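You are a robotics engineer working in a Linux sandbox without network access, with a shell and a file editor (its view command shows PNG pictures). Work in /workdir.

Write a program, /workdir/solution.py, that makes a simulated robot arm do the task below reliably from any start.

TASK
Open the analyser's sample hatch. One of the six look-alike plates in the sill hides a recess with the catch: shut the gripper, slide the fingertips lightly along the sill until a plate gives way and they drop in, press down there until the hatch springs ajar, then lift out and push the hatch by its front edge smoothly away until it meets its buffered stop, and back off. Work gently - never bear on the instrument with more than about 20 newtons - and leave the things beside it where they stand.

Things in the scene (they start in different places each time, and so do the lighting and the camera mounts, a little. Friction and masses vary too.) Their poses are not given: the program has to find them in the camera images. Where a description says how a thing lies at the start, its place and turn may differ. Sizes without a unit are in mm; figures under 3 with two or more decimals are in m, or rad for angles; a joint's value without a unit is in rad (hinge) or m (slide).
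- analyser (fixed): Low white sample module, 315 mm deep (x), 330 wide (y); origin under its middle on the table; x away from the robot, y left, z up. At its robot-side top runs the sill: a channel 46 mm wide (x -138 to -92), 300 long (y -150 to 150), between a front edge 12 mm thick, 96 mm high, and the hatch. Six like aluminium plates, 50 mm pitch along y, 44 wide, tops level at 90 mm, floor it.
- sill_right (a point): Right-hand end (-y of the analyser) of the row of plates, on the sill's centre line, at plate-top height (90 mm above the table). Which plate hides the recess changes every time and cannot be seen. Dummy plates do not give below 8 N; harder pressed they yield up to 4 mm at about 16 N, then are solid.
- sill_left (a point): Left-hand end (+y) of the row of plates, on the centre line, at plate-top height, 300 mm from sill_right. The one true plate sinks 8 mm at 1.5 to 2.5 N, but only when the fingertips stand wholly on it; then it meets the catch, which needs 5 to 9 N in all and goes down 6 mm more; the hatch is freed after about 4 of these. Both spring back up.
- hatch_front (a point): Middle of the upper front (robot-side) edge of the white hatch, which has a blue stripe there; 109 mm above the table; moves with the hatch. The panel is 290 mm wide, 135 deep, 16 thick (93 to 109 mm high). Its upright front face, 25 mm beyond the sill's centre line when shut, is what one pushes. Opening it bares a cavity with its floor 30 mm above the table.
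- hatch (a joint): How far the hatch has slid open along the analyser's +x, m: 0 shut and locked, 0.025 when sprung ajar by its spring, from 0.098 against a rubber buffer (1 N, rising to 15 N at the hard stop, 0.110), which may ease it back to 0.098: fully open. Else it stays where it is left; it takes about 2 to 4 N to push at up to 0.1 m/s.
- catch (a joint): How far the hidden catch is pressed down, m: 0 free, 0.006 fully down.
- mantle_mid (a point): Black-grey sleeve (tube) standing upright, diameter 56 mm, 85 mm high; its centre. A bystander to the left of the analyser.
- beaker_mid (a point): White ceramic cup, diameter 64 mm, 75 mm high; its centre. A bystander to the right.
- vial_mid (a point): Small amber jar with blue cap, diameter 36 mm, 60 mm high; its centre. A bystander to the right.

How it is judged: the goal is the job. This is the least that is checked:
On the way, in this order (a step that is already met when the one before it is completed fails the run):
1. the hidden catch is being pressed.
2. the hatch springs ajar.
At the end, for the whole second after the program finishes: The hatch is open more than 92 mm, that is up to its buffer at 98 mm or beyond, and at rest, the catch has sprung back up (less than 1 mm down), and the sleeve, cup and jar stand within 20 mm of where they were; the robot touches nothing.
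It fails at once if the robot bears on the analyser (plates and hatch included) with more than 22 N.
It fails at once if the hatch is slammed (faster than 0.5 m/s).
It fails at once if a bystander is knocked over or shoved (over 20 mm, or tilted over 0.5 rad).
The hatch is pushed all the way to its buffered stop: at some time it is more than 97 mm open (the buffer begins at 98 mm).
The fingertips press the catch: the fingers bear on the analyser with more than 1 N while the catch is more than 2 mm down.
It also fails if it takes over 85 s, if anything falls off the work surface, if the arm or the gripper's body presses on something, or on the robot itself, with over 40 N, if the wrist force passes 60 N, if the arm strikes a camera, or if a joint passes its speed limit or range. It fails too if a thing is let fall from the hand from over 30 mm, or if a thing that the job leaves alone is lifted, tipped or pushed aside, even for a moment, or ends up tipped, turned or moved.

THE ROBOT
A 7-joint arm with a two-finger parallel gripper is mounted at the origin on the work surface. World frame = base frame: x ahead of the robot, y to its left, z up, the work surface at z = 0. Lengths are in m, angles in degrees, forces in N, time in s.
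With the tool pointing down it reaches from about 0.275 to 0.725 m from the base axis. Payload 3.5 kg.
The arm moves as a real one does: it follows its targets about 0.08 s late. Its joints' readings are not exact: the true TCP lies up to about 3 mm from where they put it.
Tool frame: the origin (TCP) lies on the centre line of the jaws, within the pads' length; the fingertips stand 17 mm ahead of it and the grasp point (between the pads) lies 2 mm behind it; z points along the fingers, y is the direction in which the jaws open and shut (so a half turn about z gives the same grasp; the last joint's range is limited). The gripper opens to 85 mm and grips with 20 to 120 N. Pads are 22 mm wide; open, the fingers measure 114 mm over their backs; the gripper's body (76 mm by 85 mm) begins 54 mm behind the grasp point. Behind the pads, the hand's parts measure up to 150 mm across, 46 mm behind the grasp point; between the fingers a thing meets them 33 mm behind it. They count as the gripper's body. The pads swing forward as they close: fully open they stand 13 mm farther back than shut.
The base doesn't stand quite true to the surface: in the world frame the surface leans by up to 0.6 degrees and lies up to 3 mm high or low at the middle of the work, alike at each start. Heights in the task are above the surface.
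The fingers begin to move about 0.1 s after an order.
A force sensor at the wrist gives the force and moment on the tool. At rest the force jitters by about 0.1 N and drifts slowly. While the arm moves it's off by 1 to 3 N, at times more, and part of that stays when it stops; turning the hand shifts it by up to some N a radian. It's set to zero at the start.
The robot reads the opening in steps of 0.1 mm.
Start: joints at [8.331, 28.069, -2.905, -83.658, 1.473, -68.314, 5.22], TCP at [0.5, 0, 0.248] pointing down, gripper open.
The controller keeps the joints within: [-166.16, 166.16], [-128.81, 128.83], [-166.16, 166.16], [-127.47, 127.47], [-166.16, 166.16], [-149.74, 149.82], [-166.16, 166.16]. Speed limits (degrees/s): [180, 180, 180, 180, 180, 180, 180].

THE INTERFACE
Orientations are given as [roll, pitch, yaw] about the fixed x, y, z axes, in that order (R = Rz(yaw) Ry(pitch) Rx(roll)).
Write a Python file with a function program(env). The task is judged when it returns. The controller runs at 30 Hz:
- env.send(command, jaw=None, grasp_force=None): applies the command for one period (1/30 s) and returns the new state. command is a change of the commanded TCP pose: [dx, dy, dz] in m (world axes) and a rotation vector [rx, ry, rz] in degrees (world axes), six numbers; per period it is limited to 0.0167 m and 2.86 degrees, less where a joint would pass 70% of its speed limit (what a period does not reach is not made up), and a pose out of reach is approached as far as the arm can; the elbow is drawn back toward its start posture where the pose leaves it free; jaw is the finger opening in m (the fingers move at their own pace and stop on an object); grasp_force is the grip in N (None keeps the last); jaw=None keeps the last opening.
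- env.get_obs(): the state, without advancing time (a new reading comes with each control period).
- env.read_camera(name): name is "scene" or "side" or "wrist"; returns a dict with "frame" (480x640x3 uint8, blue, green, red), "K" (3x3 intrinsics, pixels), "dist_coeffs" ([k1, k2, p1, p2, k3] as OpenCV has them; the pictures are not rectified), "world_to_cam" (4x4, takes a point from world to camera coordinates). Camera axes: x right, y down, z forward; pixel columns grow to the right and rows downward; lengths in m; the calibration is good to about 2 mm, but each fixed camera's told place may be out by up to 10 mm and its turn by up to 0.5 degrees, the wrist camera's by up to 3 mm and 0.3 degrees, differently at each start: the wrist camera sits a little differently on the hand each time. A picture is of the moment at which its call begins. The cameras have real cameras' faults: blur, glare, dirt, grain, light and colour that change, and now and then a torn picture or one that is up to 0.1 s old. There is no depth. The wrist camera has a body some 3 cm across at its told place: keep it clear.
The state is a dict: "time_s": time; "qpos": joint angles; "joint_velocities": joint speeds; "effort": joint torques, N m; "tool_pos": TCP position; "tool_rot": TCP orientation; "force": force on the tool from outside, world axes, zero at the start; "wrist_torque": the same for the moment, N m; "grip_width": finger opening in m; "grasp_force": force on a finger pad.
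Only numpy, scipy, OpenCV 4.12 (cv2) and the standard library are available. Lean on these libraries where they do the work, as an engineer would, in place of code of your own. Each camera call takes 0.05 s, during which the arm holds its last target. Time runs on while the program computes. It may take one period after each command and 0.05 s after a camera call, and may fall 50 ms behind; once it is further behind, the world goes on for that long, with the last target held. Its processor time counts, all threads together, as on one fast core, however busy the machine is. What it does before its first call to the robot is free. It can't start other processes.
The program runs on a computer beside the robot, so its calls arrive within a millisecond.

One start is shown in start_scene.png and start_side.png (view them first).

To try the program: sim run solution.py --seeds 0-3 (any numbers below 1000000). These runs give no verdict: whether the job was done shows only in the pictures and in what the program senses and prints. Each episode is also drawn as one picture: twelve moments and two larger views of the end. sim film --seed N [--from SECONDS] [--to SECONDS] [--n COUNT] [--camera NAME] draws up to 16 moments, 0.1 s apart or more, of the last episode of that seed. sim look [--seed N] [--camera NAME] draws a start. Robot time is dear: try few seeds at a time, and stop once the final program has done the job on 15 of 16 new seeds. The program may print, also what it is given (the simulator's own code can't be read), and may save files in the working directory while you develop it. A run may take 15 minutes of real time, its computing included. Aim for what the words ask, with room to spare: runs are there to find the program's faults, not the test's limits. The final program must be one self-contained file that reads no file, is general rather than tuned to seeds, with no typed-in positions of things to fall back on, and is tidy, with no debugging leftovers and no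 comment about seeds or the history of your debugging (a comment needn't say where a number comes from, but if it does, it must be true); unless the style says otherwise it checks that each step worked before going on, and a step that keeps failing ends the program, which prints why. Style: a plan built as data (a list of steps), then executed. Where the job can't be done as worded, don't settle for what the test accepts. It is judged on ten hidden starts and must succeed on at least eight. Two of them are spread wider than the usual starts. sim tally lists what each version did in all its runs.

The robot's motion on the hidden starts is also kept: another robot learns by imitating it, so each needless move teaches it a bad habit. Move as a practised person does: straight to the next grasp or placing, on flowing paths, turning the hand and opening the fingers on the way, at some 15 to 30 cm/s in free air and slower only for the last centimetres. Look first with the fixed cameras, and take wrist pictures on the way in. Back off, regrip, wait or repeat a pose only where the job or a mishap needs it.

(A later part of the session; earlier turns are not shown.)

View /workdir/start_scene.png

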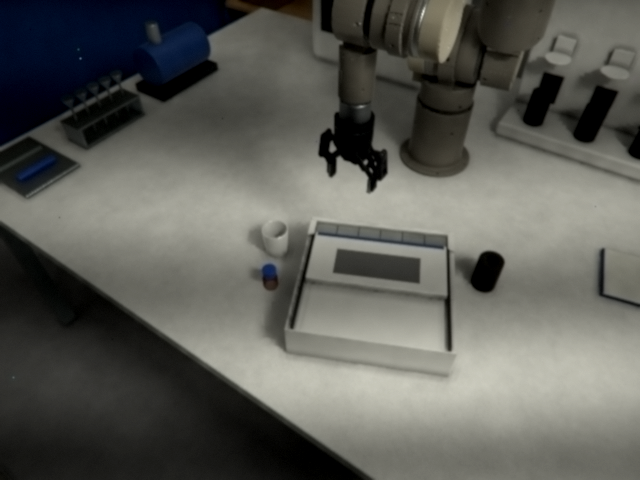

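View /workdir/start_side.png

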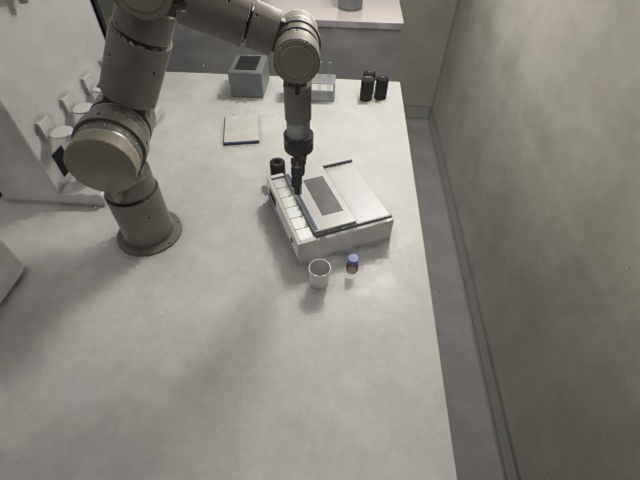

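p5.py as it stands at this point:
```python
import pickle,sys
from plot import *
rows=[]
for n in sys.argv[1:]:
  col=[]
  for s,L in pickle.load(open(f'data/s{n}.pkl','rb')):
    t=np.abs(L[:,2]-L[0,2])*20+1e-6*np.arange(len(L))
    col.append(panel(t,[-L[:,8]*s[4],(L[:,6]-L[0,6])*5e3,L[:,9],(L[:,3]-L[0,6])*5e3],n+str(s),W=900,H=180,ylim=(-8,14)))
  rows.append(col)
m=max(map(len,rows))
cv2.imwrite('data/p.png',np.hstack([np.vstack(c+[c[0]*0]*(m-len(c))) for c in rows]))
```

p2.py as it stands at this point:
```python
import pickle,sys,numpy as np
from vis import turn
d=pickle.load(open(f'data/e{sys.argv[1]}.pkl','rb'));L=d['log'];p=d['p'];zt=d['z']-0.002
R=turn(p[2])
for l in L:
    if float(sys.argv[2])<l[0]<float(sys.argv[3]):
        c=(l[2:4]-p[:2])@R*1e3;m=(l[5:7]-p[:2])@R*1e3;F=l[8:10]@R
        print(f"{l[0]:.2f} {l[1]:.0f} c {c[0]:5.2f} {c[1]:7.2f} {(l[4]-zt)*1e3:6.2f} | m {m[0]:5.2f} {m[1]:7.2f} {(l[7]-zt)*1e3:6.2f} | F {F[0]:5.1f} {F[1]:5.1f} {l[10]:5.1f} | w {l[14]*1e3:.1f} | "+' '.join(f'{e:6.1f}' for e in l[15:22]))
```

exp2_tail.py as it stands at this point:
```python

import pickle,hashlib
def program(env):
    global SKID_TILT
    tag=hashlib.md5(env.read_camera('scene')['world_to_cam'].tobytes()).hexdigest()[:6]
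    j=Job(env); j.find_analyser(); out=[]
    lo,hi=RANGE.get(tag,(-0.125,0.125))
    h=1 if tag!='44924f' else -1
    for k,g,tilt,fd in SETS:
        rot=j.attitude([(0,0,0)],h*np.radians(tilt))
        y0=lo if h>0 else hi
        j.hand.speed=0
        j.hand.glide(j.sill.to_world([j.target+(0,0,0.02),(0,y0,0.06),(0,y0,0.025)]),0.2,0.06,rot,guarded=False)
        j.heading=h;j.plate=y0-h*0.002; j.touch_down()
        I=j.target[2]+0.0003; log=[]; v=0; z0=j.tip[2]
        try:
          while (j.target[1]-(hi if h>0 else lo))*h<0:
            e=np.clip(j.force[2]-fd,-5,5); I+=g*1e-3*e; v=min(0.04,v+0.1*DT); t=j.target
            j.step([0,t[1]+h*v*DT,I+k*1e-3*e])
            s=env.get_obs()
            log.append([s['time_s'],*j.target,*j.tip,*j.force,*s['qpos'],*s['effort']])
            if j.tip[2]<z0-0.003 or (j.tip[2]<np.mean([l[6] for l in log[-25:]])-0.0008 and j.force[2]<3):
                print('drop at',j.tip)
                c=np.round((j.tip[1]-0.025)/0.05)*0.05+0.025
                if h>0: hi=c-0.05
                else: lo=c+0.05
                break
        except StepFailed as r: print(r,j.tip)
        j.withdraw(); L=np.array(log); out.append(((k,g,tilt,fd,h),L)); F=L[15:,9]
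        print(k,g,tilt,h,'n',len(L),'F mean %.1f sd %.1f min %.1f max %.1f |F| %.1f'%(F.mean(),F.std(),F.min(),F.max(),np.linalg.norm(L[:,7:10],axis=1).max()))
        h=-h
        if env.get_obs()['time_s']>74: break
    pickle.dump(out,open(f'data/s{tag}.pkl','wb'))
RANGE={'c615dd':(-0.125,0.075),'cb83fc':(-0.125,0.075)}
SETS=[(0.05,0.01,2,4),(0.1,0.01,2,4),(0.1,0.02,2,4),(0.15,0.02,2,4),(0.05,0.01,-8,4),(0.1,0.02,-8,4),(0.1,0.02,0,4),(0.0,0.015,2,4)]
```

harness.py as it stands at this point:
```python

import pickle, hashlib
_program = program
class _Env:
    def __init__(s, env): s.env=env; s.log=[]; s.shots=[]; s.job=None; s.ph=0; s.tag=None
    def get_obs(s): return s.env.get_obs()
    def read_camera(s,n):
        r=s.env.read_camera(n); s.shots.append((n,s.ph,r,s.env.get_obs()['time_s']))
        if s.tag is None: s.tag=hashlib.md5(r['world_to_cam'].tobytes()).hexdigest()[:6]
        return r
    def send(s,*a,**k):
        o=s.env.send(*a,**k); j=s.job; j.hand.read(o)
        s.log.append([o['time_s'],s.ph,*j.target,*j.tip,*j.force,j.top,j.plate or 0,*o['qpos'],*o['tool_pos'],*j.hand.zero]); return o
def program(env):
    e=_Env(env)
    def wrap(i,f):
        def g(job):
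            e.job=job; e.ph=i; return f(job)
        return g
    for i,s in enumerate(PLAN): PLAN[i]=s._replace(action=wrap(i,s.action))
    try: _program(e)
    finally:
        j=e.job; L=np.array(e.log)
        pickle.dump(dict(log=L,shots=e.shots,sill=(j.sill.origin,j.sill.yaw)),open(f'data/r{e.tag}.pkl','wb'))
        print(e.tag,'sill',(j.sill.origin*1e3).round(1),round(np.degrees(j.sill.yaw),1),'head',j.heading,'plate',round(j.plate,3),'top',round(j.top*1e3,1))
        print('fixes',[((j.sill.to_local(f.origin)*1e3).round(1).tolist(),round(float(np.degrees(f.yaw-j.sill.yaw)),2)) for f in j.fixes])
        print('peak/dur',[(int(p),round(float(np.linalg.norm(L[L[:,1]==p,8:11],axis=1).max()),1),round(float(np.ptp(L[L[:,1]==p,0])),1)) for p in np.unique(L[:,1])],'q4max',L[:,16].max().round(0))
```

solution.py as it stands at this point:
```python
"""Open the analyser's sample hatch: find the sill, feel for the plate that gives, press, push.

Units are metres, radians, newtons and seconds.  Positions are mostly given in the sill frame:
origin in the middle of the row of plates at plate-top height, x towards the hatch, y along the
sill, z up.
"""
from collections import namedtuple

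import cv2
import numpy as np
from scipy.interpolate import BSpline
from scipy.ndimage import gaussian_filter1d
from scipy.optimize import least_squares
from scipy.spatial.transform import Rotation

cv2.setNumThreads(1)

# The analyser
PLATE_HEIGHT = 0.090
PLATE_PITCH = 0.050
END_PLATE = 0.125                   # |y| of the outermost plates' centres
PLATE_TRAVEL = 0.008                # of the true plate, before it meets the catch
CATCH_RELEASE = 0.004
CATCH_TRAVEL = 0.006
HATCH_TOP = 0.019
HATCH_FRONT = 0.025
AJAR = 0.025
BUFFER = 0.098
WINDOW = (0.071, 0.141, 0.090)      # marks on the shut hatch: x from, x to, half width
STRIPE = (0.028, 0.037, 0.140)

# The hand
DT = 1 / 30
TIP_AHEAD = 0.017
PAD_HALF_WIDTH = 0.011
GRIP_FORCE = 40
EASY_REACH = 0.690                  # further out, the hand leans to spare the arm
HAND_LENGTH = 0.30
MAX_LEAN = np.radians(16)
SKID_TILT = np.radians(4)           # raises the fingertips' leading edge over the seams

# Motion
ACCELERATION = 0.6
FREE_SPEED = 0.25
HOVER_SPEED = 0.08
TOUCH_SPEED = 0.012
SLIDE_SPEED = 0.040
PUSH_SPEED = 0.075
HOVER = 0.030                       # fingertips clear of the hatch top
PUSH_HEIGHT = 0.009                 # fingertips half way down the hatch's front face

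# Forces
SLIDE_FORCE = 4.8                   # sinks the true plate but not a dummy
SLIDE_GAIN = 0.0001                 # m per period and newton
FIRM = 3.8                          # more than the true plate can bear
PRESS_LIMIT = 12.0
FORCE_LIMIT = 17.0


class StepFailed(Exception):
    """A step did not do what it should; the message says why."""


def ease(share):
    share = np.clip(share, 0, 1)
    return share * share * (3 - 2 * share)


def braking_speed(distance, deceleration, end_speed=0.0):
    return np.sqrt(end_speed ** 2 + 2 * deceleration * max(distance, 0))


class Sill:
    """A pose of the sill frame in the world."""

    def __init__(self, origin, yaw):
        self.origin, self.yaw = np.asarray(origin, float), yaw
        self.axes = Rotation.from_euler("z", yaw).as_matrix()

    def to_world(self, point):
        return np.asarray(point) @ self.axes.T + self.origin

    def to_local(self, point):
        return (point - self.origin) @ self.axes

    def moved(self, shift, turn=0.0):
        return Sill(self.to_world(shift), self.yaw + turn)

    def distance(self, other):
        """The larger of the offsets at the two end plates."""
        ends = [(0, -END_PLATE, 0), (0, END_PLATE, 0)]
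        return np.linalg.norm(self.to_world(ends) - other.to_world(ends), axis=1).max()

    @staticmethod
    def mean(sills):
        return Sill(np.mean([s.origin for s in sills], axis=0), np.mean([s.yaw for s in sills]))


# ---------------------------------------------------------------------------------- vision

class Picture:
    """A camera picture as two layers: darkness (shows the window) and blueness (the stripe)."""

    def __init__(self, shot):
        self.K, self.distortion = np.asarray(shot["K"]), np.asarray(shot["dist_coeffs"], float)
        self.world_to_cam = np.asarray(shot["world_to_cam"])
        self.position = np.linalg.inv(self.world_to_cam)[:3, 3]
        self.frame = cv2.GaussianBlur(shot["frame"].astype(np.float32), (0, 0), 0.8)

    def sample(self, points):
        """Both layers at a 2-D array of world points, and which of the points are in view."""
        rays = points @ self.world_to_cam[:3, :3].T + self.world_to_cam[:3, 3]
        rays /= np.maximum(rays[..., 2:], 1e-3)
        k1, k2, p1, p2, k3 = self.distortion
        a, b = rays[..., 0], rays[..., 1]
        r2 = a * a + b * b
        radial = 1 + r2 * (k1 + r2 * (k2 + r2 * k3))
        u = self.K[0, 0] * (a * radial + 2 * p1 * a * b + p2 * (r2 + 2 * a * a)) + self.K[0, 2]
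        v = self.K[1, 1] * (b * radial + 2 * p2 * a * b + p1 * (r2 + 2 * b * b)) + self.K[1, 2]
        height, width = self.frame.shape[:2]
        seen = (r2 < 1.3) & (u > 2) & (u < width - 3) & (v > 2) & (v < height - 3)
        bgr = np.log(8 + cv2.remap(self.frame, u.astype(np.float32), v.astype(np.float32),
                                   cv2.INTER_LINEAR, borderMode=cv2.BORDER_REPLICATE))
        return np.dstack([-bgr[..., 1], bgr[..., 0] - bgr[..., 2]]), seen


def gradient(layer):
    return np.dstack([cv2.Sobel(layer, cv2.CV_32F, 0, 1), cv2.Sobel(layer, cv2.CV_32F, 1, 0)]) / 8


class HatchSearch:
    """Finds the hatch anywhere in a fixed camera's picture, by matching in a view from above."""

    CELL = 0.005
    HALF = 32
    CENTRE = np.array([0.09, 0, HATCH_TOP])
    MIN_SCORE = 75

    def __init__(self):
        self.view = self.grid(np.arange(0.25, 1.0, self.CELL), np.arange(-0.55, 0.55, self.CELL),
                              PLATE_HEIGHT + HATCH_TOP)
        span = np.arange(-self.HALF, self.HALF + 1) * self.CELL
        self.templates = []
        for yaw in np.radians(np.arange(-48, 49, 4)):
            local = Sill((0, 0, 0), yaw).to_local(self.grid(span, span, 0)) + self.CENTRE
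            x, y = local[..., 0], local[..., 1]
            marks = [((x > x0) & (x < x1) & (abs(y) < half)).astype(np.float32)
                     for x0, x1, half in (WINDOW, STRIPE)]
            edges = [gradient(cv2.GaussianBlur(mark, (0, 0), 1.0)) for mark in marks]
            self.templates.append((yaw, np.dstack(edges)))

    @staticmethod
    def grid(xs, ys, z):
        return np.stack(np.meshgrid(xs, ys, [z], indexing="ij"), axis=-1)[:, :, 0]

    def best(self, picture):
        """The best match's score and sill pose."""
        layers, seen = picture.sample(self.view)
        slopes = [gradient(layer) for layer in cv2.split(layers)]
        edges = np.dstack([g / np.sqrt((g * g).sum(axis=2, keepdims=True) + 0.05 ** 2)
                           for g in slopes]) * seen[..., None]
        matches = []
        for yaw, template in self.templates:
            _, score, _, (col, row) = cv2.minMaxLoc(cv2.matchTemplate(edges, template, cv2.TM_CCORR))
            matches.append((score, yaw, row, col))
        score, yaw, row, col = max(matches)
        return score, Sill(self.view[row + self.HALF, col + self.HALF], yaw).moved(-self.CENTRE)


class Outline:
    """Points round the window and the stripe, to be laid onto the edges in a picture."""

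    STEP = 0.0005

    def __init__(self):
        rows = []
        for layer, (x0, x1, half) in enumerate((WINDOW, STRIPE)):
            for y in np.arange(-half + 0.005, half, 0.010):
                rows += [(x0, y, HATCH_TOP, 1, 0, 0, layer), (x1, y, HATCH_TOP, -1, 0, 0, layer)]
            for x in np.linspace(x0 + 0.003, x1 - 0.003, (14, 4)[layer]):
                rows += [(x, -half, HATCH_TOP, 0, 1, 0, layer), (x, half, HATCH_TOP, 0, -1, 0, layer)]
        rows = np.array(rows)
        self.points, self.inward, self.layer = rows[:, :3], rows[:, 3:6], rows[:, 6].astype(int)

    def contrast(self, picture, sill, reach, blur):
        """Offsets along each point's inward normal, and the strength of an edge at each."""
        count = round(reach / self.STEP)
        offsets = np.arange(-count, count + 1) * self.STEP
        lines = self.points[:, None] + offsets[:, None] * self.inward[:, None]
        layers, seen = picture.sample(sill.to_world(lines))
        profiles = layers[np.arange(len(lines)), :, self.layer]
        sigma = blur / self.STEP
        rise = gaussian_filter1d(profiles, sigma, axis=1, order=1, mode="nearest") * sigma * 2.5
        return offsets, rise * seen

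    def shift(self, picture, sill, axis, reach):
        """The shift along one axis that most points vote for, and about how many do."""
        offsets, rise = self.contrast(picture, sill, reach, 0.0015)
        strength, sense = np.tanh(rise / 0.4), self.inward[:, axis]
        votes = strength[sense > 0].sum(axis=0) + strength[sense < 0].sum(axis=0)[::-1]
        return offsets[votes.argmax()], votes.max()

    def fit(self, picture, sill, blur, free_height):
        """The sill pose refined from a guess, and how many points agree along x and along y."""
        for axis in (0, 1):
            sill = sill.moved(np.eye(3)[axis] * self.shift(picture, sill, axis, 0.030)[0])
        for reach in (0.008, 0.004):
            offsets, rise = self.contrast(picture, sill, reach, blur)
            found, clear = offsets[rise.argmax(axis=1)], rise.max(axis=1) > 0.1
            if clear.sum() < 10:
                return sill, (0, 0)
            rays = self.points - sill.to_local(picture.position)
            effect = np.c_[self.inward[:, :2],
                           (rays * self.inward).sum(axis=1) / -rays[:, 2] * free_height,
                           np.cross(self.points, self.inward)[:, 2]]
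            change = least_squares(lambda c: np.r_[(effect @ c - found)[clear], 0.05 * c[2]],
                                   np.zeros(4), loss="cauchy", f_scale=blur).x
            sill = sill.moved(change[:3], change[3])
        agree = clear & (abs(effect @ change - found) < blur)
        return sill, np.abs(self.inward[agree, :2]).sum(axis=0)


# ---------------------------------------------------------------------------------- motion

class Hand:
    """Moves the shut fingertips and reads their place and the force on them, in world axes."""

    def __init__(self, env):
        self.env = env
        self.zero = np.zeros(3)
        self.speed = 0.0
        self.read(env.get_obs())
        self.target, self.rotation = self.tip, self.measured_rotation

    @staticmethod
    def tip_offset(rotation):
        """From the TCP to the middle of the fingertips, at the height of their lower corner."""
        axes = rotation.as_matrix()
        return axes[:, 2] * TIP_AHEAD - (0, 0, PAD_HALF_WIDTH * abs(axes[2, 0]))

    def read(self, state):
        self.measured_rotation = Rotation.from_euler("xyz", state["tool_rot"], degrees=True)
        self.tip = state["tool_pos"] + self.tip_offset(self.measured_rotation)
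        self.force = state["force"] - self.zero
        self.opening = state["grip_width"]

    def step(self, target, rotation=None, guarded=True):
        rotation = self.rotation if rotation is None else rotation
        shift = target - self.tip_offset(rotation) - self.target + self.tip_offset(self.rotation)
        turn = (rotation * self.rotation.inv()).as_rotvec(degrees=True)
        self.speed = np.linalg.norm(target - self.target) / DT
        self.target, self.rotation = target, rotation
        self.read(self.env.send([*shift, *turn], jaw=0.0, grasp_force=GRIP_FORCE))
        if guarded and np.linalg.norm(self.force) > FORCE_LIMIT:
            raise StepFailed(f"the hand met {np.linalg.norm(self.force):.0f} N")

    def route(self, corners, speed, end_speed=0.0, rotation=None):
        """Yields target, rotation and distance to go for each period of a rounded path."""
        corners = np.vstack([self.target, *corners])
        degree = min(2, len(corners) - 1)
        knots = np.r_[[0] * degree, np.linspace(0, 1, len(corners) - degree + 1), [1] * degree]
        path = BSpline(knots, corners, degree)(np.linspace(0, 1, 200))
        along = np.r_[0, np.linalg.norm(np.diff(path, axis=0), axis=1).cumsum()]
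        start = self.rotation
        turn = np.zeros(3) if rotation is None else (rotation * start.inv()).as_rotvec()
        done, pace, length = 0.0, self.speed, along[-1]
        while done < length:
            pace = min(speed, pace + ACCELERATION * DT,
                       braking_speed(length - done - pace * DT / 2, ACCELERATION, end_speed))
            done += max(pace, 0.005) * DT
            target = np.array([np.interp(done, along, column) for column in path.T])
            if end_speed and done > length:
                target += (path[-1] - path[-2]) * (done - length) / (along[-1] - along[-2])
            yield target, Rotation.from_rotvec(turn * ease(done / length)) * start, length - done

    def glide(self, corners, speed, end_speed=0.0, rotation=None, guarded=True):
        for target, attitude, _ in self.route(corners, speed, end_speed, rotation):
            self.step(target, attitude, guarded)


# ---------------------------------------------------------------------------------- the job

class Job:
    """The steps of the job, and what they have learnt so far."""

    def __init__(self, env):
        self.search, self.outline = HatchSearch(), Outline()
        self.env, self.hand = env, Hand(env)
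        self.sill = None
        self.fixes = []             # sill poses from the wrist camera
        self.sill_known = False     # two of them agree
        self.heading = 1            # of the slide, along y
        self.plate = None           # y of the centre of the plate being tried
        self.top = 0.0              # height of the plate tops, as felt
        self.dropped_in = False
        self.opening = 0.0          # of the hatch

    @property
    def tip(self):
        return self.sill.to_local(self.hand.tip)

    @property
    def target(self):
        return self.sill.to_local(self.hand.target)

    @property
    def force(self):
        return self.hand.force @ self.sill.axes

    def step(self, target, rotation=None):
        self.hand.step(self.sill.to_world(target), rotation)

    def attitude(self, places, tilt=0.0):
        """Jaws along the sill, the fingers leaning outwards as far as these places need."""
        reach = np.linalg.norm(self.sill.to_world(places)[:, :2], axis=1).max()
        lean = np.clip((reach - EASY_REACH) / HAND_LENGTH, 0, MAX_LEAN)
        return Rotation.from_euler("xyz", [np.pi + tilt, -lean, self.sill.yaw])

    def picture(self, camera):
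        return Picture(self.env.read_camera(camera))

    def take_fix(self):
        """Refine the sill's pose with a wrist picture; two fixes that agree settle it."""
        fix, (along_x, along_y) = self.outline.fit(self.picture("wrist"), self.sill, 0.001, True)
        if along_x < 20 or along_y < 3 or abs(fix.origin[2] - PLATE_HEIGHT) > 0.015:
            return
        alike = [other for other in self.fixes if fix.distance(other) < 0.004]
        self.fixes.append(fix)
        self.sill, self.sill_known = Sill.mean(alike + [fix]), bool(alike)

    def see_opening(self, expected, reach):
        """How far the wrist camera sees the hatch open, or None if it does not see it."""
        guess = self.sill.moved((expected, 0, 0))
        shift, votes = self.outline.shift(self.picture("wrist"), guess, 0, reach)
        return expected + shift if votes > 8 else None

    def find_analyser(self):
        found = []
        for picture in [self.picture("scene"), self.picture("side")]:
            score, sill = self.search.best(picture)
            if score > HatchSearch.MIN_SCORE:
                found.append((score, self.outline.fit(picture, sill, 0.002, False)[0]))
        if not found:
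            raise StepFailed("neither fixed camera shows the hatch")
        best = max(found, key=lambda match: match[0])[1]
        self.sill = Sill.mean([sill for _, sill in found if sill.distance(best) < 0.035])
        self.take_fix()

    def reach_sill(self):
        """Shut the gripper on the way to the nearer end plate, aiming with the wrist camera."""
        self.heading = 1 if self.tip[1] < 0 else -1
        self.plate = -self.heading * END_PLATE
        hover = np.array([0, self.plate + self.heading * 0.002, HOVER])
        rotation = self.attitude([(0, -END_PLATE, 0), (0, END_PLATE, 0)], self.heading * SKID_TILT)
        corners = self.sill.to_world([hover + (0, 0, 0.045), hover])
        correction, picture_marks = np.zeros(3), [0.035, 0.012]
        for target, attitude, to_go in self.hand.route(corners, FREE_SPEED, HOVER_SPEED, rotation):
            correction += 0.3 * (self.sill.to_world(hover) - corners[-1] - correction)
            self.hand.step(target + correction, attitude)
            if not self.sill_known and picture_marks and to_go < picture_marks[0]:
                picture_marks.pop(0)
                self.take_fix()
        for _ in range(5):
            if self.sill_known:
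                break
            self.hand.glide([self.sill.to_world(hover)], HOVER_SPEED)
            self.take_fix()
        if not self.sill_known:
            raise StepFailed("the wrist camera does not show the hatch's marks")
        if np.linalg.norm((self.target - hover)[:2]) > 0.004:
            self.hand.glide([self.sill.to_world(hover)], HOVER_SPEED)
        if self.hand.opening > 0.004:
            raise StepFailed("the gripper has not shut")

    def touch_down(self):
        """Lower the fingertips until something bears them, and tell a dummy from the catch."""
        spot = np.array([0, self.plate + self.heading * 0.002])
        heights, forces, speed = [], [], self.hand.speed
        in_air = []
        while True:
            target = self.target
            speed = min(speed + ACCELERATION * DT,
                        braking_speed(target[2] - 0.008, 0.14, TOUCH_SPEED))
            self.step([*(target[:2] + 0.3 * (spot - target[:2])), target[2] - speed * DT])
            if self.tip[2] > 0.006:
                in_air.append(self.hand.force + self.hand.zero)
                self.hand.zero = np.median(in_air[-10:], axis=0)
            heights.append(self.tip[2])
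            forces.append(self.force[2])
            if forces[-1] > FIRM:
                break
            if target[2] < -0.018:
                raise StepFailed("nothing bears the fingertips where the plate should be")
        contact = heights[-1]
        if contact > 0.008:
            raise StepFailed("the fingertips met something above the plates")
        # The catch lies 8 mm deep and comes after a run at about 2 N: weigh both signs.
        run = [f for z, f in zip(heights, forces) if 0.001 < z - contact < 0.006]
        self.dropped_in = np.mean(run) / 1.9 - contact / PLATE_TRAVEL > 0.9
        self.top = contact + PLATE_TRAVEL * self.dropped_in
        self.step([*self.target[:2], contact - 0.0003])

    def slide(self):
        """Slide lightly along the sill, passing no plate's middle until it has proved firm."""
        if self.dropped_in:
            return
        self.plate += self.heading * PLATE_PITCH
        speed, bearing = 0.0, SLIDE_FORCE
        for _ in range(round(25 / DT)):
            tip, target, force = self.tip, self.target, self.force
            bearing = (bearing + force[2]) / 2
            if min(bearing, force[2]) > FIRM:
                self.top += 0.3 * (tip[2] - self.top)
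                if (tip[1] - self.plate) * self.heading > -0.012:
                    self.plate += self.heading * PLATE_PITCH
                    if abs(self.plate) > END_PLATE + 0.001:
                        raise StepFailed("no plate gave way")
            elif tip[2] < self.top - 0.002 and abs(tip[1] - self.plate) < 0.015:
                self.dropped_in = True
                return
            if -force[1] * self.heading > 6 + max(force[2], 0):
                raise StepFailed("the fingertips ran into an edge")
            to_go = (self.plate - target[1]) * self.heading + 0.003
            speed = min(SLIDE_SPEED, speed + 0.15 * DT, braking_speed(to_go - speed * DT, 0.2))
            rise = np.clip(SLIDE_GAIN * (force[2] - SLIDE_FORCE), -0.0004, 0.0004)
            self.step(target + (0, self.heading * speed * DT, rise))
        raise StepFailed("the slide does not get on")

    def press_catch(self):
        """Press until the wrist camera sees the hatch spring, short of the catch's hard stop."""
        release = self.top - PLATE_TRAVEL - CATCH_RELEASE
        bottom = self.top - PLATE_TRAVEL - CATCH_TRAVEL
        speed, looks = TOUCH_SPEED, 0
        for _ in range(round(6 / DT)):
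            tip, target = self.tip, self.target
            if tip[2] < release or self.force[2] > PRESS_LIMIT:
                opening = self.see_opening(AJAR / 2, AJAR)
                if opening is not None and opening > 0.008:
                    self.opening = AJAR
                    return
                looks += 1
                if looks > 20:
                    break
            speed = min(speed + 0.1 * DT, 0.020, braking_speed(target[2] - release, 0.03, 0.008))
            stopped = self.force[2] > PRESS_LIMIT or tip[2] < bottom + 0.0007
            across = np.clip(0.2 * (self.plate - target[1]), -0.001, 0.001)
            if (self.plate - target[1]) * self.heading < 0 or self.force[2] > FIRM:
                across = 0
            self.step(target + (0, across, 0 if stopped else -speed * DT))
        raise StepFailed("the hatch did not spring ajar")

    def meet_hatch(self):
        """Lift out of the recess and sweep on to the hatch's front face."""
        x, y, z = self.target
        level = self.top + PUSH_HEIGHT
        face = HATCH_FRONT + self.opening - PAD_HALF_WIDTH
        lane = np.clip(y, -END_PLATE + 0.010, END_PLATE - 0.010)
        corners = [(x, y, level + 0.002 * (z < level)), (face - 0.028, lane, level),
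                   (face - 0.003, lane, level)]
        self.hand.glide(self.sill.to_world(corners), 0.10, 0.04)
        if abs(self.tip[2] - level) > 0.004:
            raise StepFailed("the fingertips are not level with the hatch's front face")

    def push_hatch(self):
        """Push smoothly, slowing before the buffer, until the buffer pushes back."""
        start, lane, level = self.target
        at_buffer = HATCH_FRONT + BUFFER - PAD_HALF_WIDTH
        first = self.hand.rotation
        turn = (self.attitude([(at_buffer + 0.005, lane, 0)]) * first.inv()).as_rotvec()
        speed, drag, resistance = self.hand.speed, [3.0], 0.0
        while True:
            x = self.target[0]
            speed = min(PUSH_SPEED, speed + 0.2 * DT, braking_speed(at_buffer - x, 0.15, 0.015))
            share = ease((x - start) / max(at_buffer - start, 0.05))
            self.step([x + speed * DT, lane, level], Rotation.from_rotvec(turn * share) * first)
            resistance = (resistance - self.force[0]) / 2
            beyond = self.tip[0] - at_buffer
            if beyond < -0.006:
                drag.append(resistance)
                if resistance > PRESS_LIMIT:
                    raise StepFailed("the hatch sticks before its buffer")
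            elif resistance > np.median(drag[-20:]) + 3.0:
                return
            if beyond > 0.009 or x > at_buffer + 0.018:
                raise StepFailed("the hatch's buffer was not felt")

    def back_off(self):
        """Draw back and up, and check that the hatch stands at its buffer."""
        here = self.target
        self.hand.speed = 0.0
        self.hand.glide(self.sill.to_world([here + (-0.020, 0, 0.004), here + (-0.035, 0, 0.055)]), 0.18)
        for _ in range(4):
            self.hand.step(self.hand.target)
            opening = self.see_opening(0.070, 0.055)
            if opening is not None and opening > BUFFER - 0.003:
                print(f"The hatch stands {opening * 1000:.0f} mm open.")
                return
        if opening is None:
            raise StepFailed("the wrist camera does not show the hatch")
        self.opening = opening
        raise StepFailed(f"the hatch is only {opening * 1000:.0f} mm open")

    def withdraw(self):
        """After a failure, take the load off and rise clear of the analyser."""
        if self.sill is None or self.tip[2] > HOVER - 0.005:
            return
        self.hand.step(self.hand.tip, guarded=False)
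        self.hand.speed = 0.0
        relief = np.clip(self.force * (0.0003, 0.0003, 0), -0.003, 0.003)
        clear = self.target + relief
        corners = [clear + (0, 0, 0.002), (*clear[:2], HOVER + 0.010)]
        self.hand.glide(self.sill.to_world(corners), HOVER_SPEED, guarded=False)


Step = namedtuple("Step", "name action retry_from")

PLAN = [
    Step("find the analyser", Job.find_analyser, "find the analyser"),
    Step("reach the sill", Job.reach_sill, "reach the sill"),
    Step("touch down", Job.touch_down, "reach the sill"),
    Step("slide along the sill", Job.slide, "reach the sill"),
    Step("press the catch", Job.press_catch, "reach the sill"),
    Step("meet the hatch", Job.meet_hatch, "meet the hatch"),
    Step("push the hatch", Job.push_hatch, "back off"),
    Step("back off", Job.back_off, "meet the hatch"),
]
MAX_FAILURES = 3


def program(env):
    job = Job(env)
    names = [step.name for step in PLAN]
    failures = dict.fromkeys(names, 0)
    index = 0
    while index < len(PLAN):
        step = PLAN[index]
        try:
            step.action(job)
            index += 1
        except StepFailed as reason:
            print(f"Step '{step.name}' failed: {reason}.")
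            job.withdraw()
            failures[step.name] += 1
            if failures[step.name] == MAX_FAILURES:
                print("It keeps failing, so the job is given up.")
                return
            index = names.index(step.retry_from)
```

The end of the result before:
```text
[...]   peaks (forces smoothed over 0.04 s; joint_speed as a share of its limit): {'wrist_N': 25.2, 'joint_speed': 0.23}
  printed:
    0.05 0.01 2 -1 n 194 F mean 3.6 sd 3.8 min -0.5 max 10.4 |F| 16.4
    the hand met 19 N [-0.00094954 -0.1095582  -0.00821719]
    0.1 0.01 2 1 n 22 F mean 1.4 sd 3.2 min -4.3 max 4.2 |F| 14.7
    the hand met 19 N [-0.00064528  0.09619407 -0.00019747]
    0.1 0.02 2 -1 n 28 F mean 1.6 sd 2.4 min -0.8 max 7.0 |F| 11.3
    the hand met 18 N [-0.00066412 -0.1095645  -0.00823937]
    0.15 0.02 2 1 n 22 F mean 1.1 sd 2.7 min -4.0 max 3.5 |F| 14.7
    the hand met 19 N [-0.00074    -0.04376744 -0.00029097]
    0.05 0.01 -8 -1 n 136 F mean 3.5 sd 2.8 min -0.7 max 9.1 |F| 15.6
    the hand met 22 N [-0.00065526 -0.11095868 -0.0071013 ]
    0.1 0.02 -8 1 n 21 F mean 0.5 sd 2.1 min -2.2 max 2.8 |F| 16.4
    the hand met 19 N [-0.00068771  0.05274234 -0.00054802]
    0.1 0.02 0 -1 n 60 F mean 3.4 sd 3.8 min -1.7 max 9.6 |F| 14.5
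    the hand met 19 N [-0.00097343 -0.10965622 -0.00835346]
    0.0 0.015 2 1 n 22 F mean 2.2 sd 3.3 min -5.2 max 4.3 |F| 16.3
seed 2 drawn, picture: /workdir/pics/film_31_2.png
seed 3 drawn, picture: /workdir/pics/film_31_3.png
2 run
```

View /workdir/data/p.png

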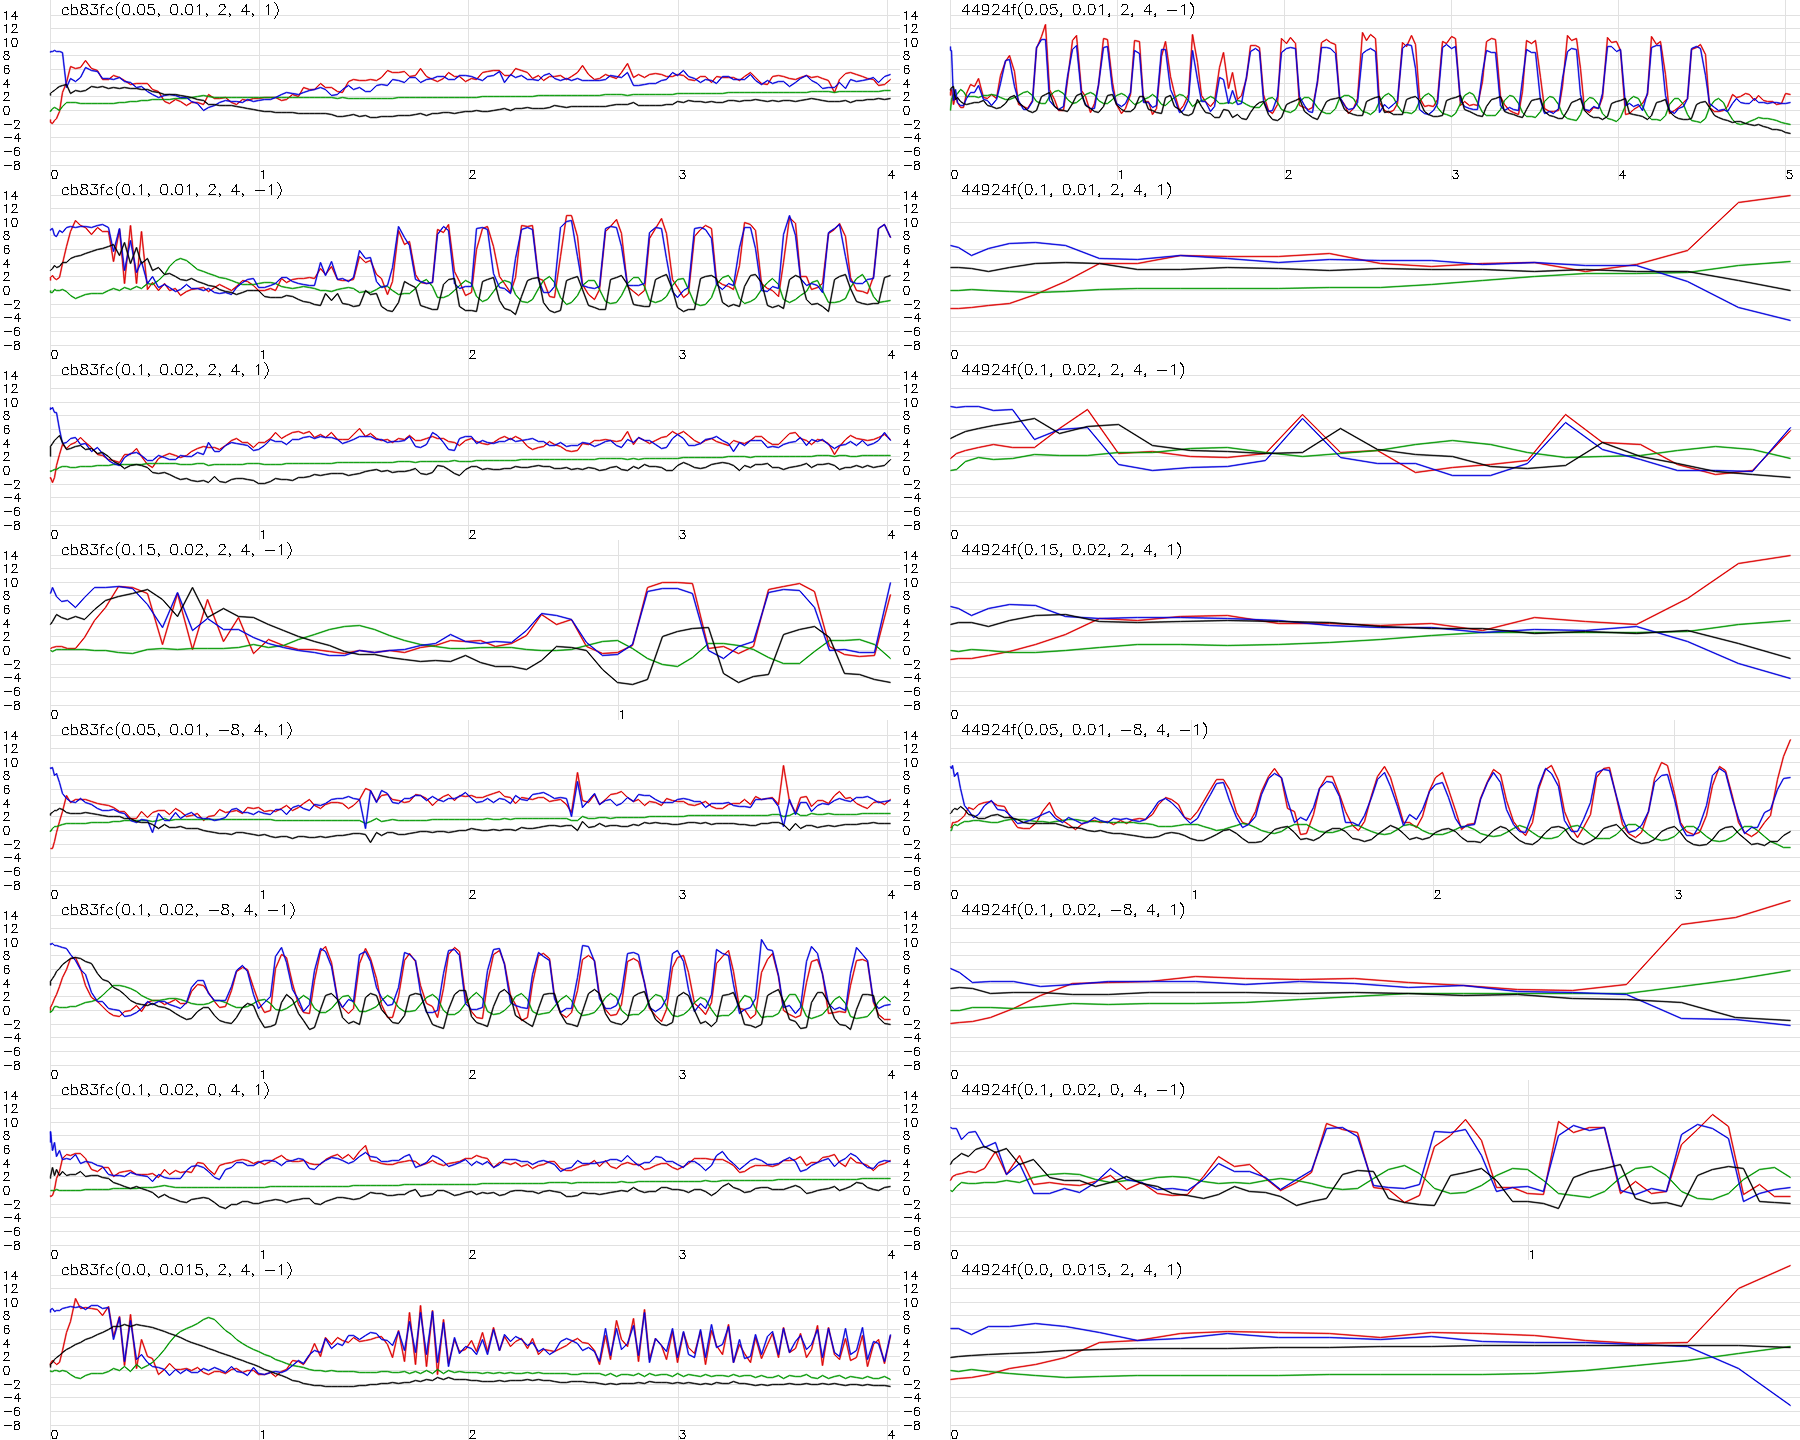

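```bash
cd /workdir; python3 - <<'E'
s=open('exp2_tail.py').read()
s=s.replace("h=1 if tag!='44924f' else -1","h=1")
s=s.replace("j.touch_down()\n","j.touch_down()\n        if j.dropped_in:\n            print('first plate true'); j.withdraw(); lo,hi=(lo+0.05,hi) if h>0 else (lo,hi-0.05); continue\n")
s=s.replace("RANGE={","RANGE={'44924f':(-0.075,0.125),")
s=s[:s.index('SETS=[')]+"SETS=[(0.1,0.02,2,4),(0.1,0.02,2,4),(0.06,0.02,0,4),(0.02,0.008,-14,4),(0.06,0.02,-3,4)]\n"
open('exp2_tail.py','w').write(s)
E
cat solution.py exp2_tail.py > exp2.py; sim run exp2.py --seeds 3-4; python3 p5.py 44924f 16b60d
```

View /workdir/data/p.png

```text
seed 3: ran (37.91 s, 0.21 s of it while the program computed)
  peaks (forces smoothed over 0.04 s; joint_speed as a share of its limit): {'wrist_N': 17.03, 'joint_speed': 0.55}
  printed:
    0.1 0.02 2 1 n 156 F mean 4.0 sd 0.8 min 1.8 max 5.6 |F| 9.8
    the hand met 20 N [-0.00059356  0.05275527 -0.00063016]
    0.1 0.02 2 -1 n 62 F mean 3.1 sd 4.0 min -1.1 max 11.0 |F| 16.8
    0.06 0.02 0 1 n 156 F mean 3.9 sd 1.0 min -0.0 max 5.7 |F| 9.4
    0.02 0.008 -14 -1 n 156 F mean 3.2 sd 1.6 min -1.7 max 8.6 |F| 15.4
    0.06 0.02 -3 1 n 156 F mean 4.0 sd 1.0 min 0.6 max 6.5 |F| 10.9
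seed 4: ran (32.59 s, 0.19 s of it while the program computed)
  peaks (forces smoothed over 0.04 s; joint_speed as a share of its limit): {'wrist_N': 21.24, 'joint_speed': 0.31}
  printed:
    the hand met 19 N [ 0.00025203 -0.05481648  0.00128647]
    0.1 0.02 2 1 n 65 F mean 1.3 sd 1.0 min -0.6 max 4.2 |F| 17.0
    the hand met 18 N [ 0.0004207  -0.09397465  0.00122957]
    0.1 0.02 2 -1 n 174 F mean 3.2 sd 2.4 min 0.3 max 9.1 |F| 14.6
    the hand met 19 N [ 0.00023811 -0.05483022  0.00132677]
    0.06 0.02 0 1 n 65 F mean 2.0 sd 1.0 min -0.7 max 4.2 |F| 16.2
    the hand met 18 N [ 0.00030768 -0.09402203  0.00360143]
    0.02 0.008 -14 -1 n 173 F mean 2.8 sd 1.8 min -0.2 max 7.1 |F| 13.1
    the hand met 18 N [ 0.00024809 -0.05493493  0.00100471]
    0.06 0.02 -3 1 n 65 F mean 1.2 sd 0.6 min -0.0 max 3.4 |F| 16.4
seed 3 drawn, picture: /workdir/pics/film_33_3.png
seed 4 drawn, picture: /workdir/pics/film_33_4.png
2 run
```

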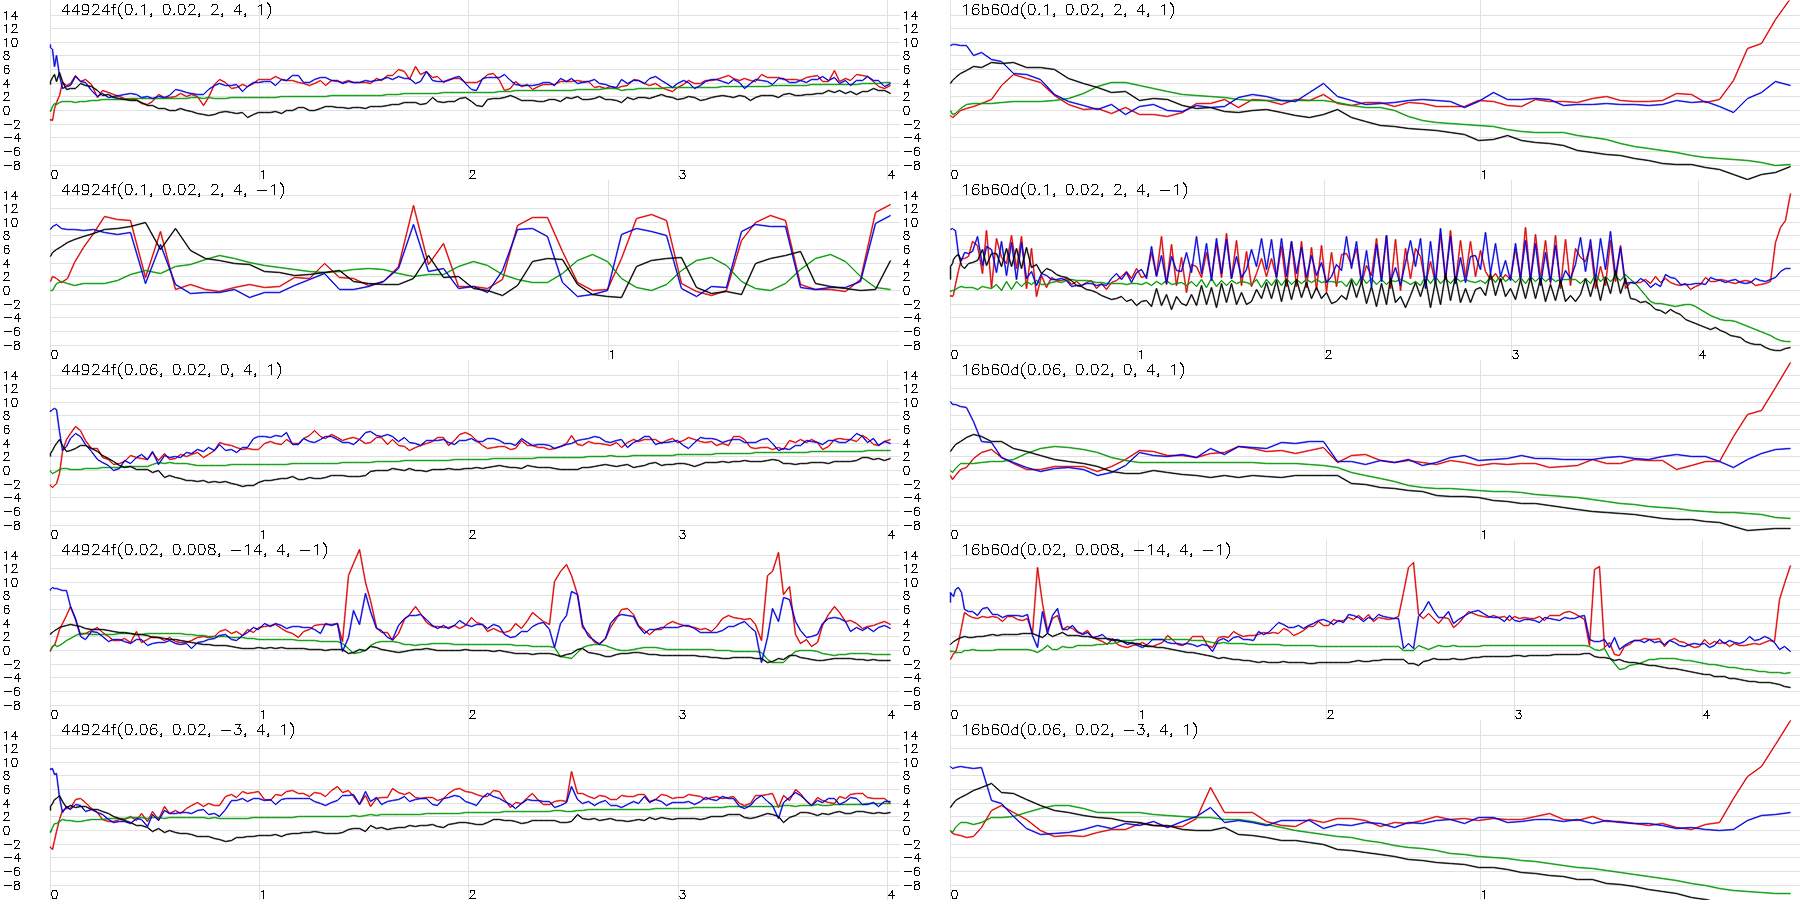

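```bash
cd /workdir; python3 p2.py ce1013 0 1.2 | awk '{print $1,$18}' | tr '\n' ';'; python3 - <<'E'
s=open('solution.py').read()
def rep(a,b):
    global s
    assert s.count(a)==1,a
    s=s.replace(a,b)
def between(a,b,new):
    global s
    i=s.index(a); j=s.index(b,i); s=s[:i]+new+s[j:]
rep("CATCH_TRAVEL = 0.006\n","")
rep("SKID_TILT = np.radians(4)  ","SKID_TILT = np.radians(2.5)")
between("SLIDE_FORCE =","FORCE_LIMIT","""SLIDE_FORCE = 4.5                   # sinks the true plate but not a dummy
SLIDE_GAIN = 6e-5                   # m per newton of force error
SLIDE_RATE = 6e-4                   # m/s per newton of force error
FIRM = 3.5                          # more than the true plate can bear
PRESS_LIMIT = 11.0
""")
rep("        self.heading = 1            # of the slide, along y\n","")
between("        alike = [other","    def see_opening","""        alike = [other for other in self.fixes if fix.distance(other) < 0.004]
        if alike or not self.fixes:
            self.sill, self.sill_known = Sill.mean(alike + [fix]), bool(alike)
        self.fixes.append(fix)

""")
between("    def reach_sill","    def meet_hatch",'''    def reach_sill(self):
        """Shut the gripper on the way to the right-hand plate, aiming with the wrist camera."""
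        hover = np.array([0, LANDING, HOVER])
        rotation = self.attitude([(0, -END_PLATE, 0), (0, END_PLATE, 0)], SKID_TILT)
        corners = self.sill.to_world([hover + (0, 0, 0.045), hover])
        route = self.hand.route(corners, FREE_SPEED, HOVER_SPEED, rotation)
        picture_marks = [0.022, 0.009] if self.fixes else [0.070, 0.022, 0.009]
        correction = np.zeros(3)
        for target, attitude, to_go in route:
            look = not self.sill_known and picture_marks and to_go < picture_marks[0]
            if look and self.fixes:     # a double stride keeps the arm moving during the picture
                target, attitude, to_go = next(route, (target, attitude, to_go))
            correction += 0.3 * (self.sill.to_world(hover) - corners[-1] - correction)
            self.hand.step(target + correction, attitude)
            if look:
                picture_marks.pop(0)
                self.take_fix()
        for _ in range(10):
            aimed = self.sill_known and np.linalg.norm((self.target - hover)[:2]) < 0.004
            if aimed and self.hand.opening < 0.010:
                return
            self.hand.glide([self.sill.to_world(hover)], HOVER_SPEED)
            self.hand.step(self.hand.target)
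            if not self.sill_known:
                self.take_fix()
        raise StepFailed("the gripper has not shut" if self.sill_known else
                         "the wrist camera does not show the hatch's marks")

    def touch_down(self):
        """Lower the fingertips until something bears them, and tell a dummy from the catch."""
        speed, in_air, heights, forces = self.hand.speed, [], [], []
        while not forces or forces[-1] < FIRM + 0.5:
            x, y, z = self.target
            if z < -0.018:
                raise StepFailed("nothing bears the fingertips where the plate should be")
            speed = min(speed + ACCELERATION * DT, braking_speed(z - 0.008, 0.14, TOUCH_SPEED))
            self.step([0.7 * x, y + 0.3 * (LANDING - y), z - speed * DT])
            if self.tip[2] > 0.006:
                in_air.append(self.hand.force + self.hand.zero)
                self.hand.zero = np.median(in_air[-10:], axis=0)
            heights.append(self.tip[2])
            forces.append(self.force[2])
        contact = heights[-1]
        if contact > 0.008:
            raise StepFailed("the fingertips met something above the plates")
        # The catch lies 8 mm deep and comes after a run at about 2 N: weigh both signs.
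        run = [f for z, f in zip(heights, forces) if 0.001 < z - contact < 0.006]
        dropped_in = np.mean(run) / 1.9 - contact / PLATE_TRAVEL > 0.9
        self.plate = -END_PLATE if dropped_in else None
        self.top = contact + PLATE_TRAVEL * dropped_in

    def slide(self):
        """Slide lightly along the sill, passing no plate's middle until it has proved firm.

        The slide always goes from right to left: the other way, friction makes this arm chatter.
        """
        if self.plate is not None:
            return
        untried = -END_PLATE + PLATE_PITCH
        speed, level, bearing = 0.0, self.top - 0.0002, SLIDE_FORCE
        for _ in range(round(20 / DT)):
            tip, force, y = self.tip, self.force, self.target[1]
            bearing += 0.4 * (force[2] - bearing)
            sunk = self.top - tip[2]
            if sunk > 0.0018 and bearing < FIRM:
                self.plate = nearest_plate(tip[1])
                return
            if -force[1] > 6 + 1.3 * max(force[2], 0):     # against the far side of the recess
                self.plate = nearest_plate(tip[1] - 0.010)
                self.hand.step(self.sill.to_world(tip - (0, 0.002, 0)), guarded=False)
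                self.hand.speed = 0.0
                self.hand.glide(self.sill.to_world([(0, self.plate, tip[2])]), SLIDE_SPEED)
                return
            if min(bearing, force[2]) > FIRM:
                self.top -= np.clip(sunk, -0.00004, 0.00004)
                if tip[1] > untried - 0.010 and sunk < 0.0005:
                    untried += PLATE_PITCH
                    if untried > END_PLATE + 0.001:
                        raise StepFailed("no plate gave way")
            to_go = untried + 0.004 - y
            speed = min(SLIDE_SPEED, speed + 0.12 * DT, braking_speed(to_go - speed * DT, 0.2))
            error = np.clip(force[2] - SLIDE_FORCE, -4, 4)
            giving = np.clip((sunk - 0.0004) / 0.0002, 0, 5) * (bearing < FIRM)
            level = min(level + SLIDE_RATE * (1 + giving) * error * DT, self.top + 0.0003)
            self.step([0, y + speed * DT, level + SLIDE_GAIN * error])
        raise StepFailed("the slide does not get on")

    def press_catch(self):
        """Press on until the wrist camera sees the hatch spring ajar."""
        catch = self.top - PLATE_TRAVEL
        speed, looks, met = TOUCH_SPEED, 0, False
        for _ in range(round(6 / DT)):
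            x, y, z = self.target
            if not met and self.force[2] > FIRM + 0.5:
                catch, met = self.tip[2], True
            release, at_limit = catch - CATCH_RELEASE, self.force[2] > PRESS_LIMIT
            if self.tip[2] < release or at_limit:
                opening = self.see_opening(AJAR / 2, AJAR)
                if opening is not None and opening > 0.008:
                    self.top, self.opening = catch + PLATE_TRAVEL, AJAR
                    return
                looks += 1
                if looks > 20:
                    break
            speed = min(speed + 0.1 * DT, 0.020, braking_speed(z - release, 0.03, 0.008))
            if not met:
                y += np.clip(0.2 * (self.plate - y), 0, SLIDE_SPEED * DT)
            self.step([x, y, z if at_limit else z - speed * DT])
        raise StepFailed("the hatch did not spring ajar")

''')
rep("        self.plate = None           # y of the centre of the plate being tried\n","        self.plate = None           # y of the plate that gave way\n")
rep("        self.dropped_in = False\n","")
rep("PUSH_HEIGHT =","LANDING = -END_PLATE + 0.002        # y at which the fingertips come down\nPUSH_HEIGHT =")
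rep("class Sill:",'''def nearest_plate(y):
    return round((y + END_PLATE) / PLATE_PITCH) * PLATE_PITCH - END_PLATE


class Sill:''')
rep("        x, y, z = self.target\n        level","        x, y, _ = self.target\n        level")
rep("""[(x, y, level + 0.002 * (z < level)), (face - 0.028, lane, level),
                   (face - 0.003, lane, level)]""","[(x, y, level), (face - 0.028, lane, level), (face - 0.003, lane, level)]")
rep("np.median(drag[-20:]) + 3.0","np.median(drag[-20:]) + 3.5")
open('solution.py','w').write(s)
h=open('harness.py').read()
h=h.replace("'head',j.heading,'plate',round(j.plate,3)","'plate',j.plate and round(j.plate,3)")
h=h.replace("        print('peak/dur'","        P=L[L[:,1]==6]; S=L[L[:,1]==3]\n        if len(P): print('beyond',round((P[-1,5]-0.112)*1e3,1),'slide Fz',np.percentile(S[:,10],[5,50,95,100]).round(1) if len(S) else '')\n        print('peak/dur'")
open('harness.py','w').write(h)
E
cat solution.py harness.py > dev.py; sim run dev.py --seeds 0,3,8,11
```

```text
0.28 w;0.31 w;0.34 w;0.38 w;0.41 w;0.44 w;0.47 w;0.51 w;0.54 w;0.57 w;0.61 w;0.64 w;0.68 w;0.71 w;0.74 w;0.78 w;0.81 w;0.84 w;0.88 w;0.91 w;0.94 w;0.97 w;1.01 w;1.04 w;1.07 w;1.11 w;1.14 w;1.18 w;seed 0: ran (14.64 s, 0.24 s of it while the program computed)
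  peaks (forces smoothed over 0.04 s; joint_speed as a share of its limit): {'wrist_N': 9.91, 'joint_speed': 0.16}
  printed:
    The hatch stands 98 mm open.
    c615dd sill [512.2 -61.2  91.6] -10.5 plate 0.125 top -0.1
    fixes [([0.7, -0.7, -0.8], -0.03), ([-0.7, 0.7, 0.8], 0.03)]
    beyond 6.1 slide Fz [1.9 5.7 7.6 9.6]
    peak/dur [(1, 3.7, 1.2), (2, 8.7, 1.2), (3, 11.5, 6.5), (4, 8.0, 0.8), (5, 9.2, 0.7), (6, 7.1, 1.7), (7, 8.3, 0.7)] q4max -60.0
seed 3: ran (8.2 s, 0.23 s of it while the program computed)
  peaks (forces smoothed over 0.04 s; joint_speed as a share of its limit): {'wrist_N': 7.6, 'joint_speed': 0.33}
  printed:
    The hatch stands 98 mm open.
    44924f sill [497.9 -44.9  91.6] 21.1 plate -0.125 top -0.1
    fixes [([0.3, -0.0, 0.6], 0.03), ([-0.3, 0.0, -0.6], -0.03)]
    beyond 3.8 slide Fz 
    peak/dur [(1, 4.4, 1.1), (2, 4.5, 1.8), (4, 7.9, 0.4), (5, 8.5, 0.6), (6, 6.7, 1.6), (7, 8.0, 0.7)] q4max -59.0
seed 8: ran (11.42 s, 0.26 s of it while the program computed)
  peaks (forces smoothed over 0.04 s; joint_speed as a share of its limit): {'wrist_N': 9.4, 'joint_speed': 0.16}
  printed:
    The hatch stands 98 mm open.
    636502 sill [528.7 197.4  89. ] -1.3 plate 0.025 top 2.6
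    fixes [([0.1, 0.0, -0.7], 0.0), ([-0.1, -0.0, 0.7], -0.0)]
    beyond 5.3 slide Fz [1.3 4.3 8.4 9. ]
    peak/dur [(1, 4.5, 0.9), (2, 8.9, 1.0), (3, 9.6, 3.8), (4, 7.7, 0.8), (5, 7.8, 0.6), (6, 7.2, 1.6), (7, 7.5, 0.7)] q4max -51.0
seed 11: ran (9.07 s, 0.24 s of it while the program computed)
  peaks (forces smoothed over 0.04 s; joint_speed as a share of its limit): {'wrist_N': 11.35, 'joint_speed': 0.17}
  printed:
    The hatch stands 96 mm open.
    9b33da sill [557.2  71.7  89.2] -14.5 plate -0.075 top 2.1
    fixes [([0.1, -1.0, 0.1], 0.2), ([-0.1, 1.0, -0.1], -0.2)]
    beyond 6.1 slide Fz [0.8 2.7 9.4 9.6]
    peak/dur [(1, 5.8, 0.8), (2, 8.8, 1.0), (3, 12.6, 1.5), (4, 7.1, 0.8), (5, 7.9, 0.6), (6, 7.1, 1.7), (7, 8.6, 0.7)] q4max -59.0
seed 0 drawn, picture: /workdir/pics/film_37_0.png
seed 3 drawn, picture: /workdir/pics/film_37_3.png
seed 8 drawn, picture: /workdir/pics/film_37_8.png
seed 11 drawn, picture: /workdir/pics/film_37_11.png
4 run
```

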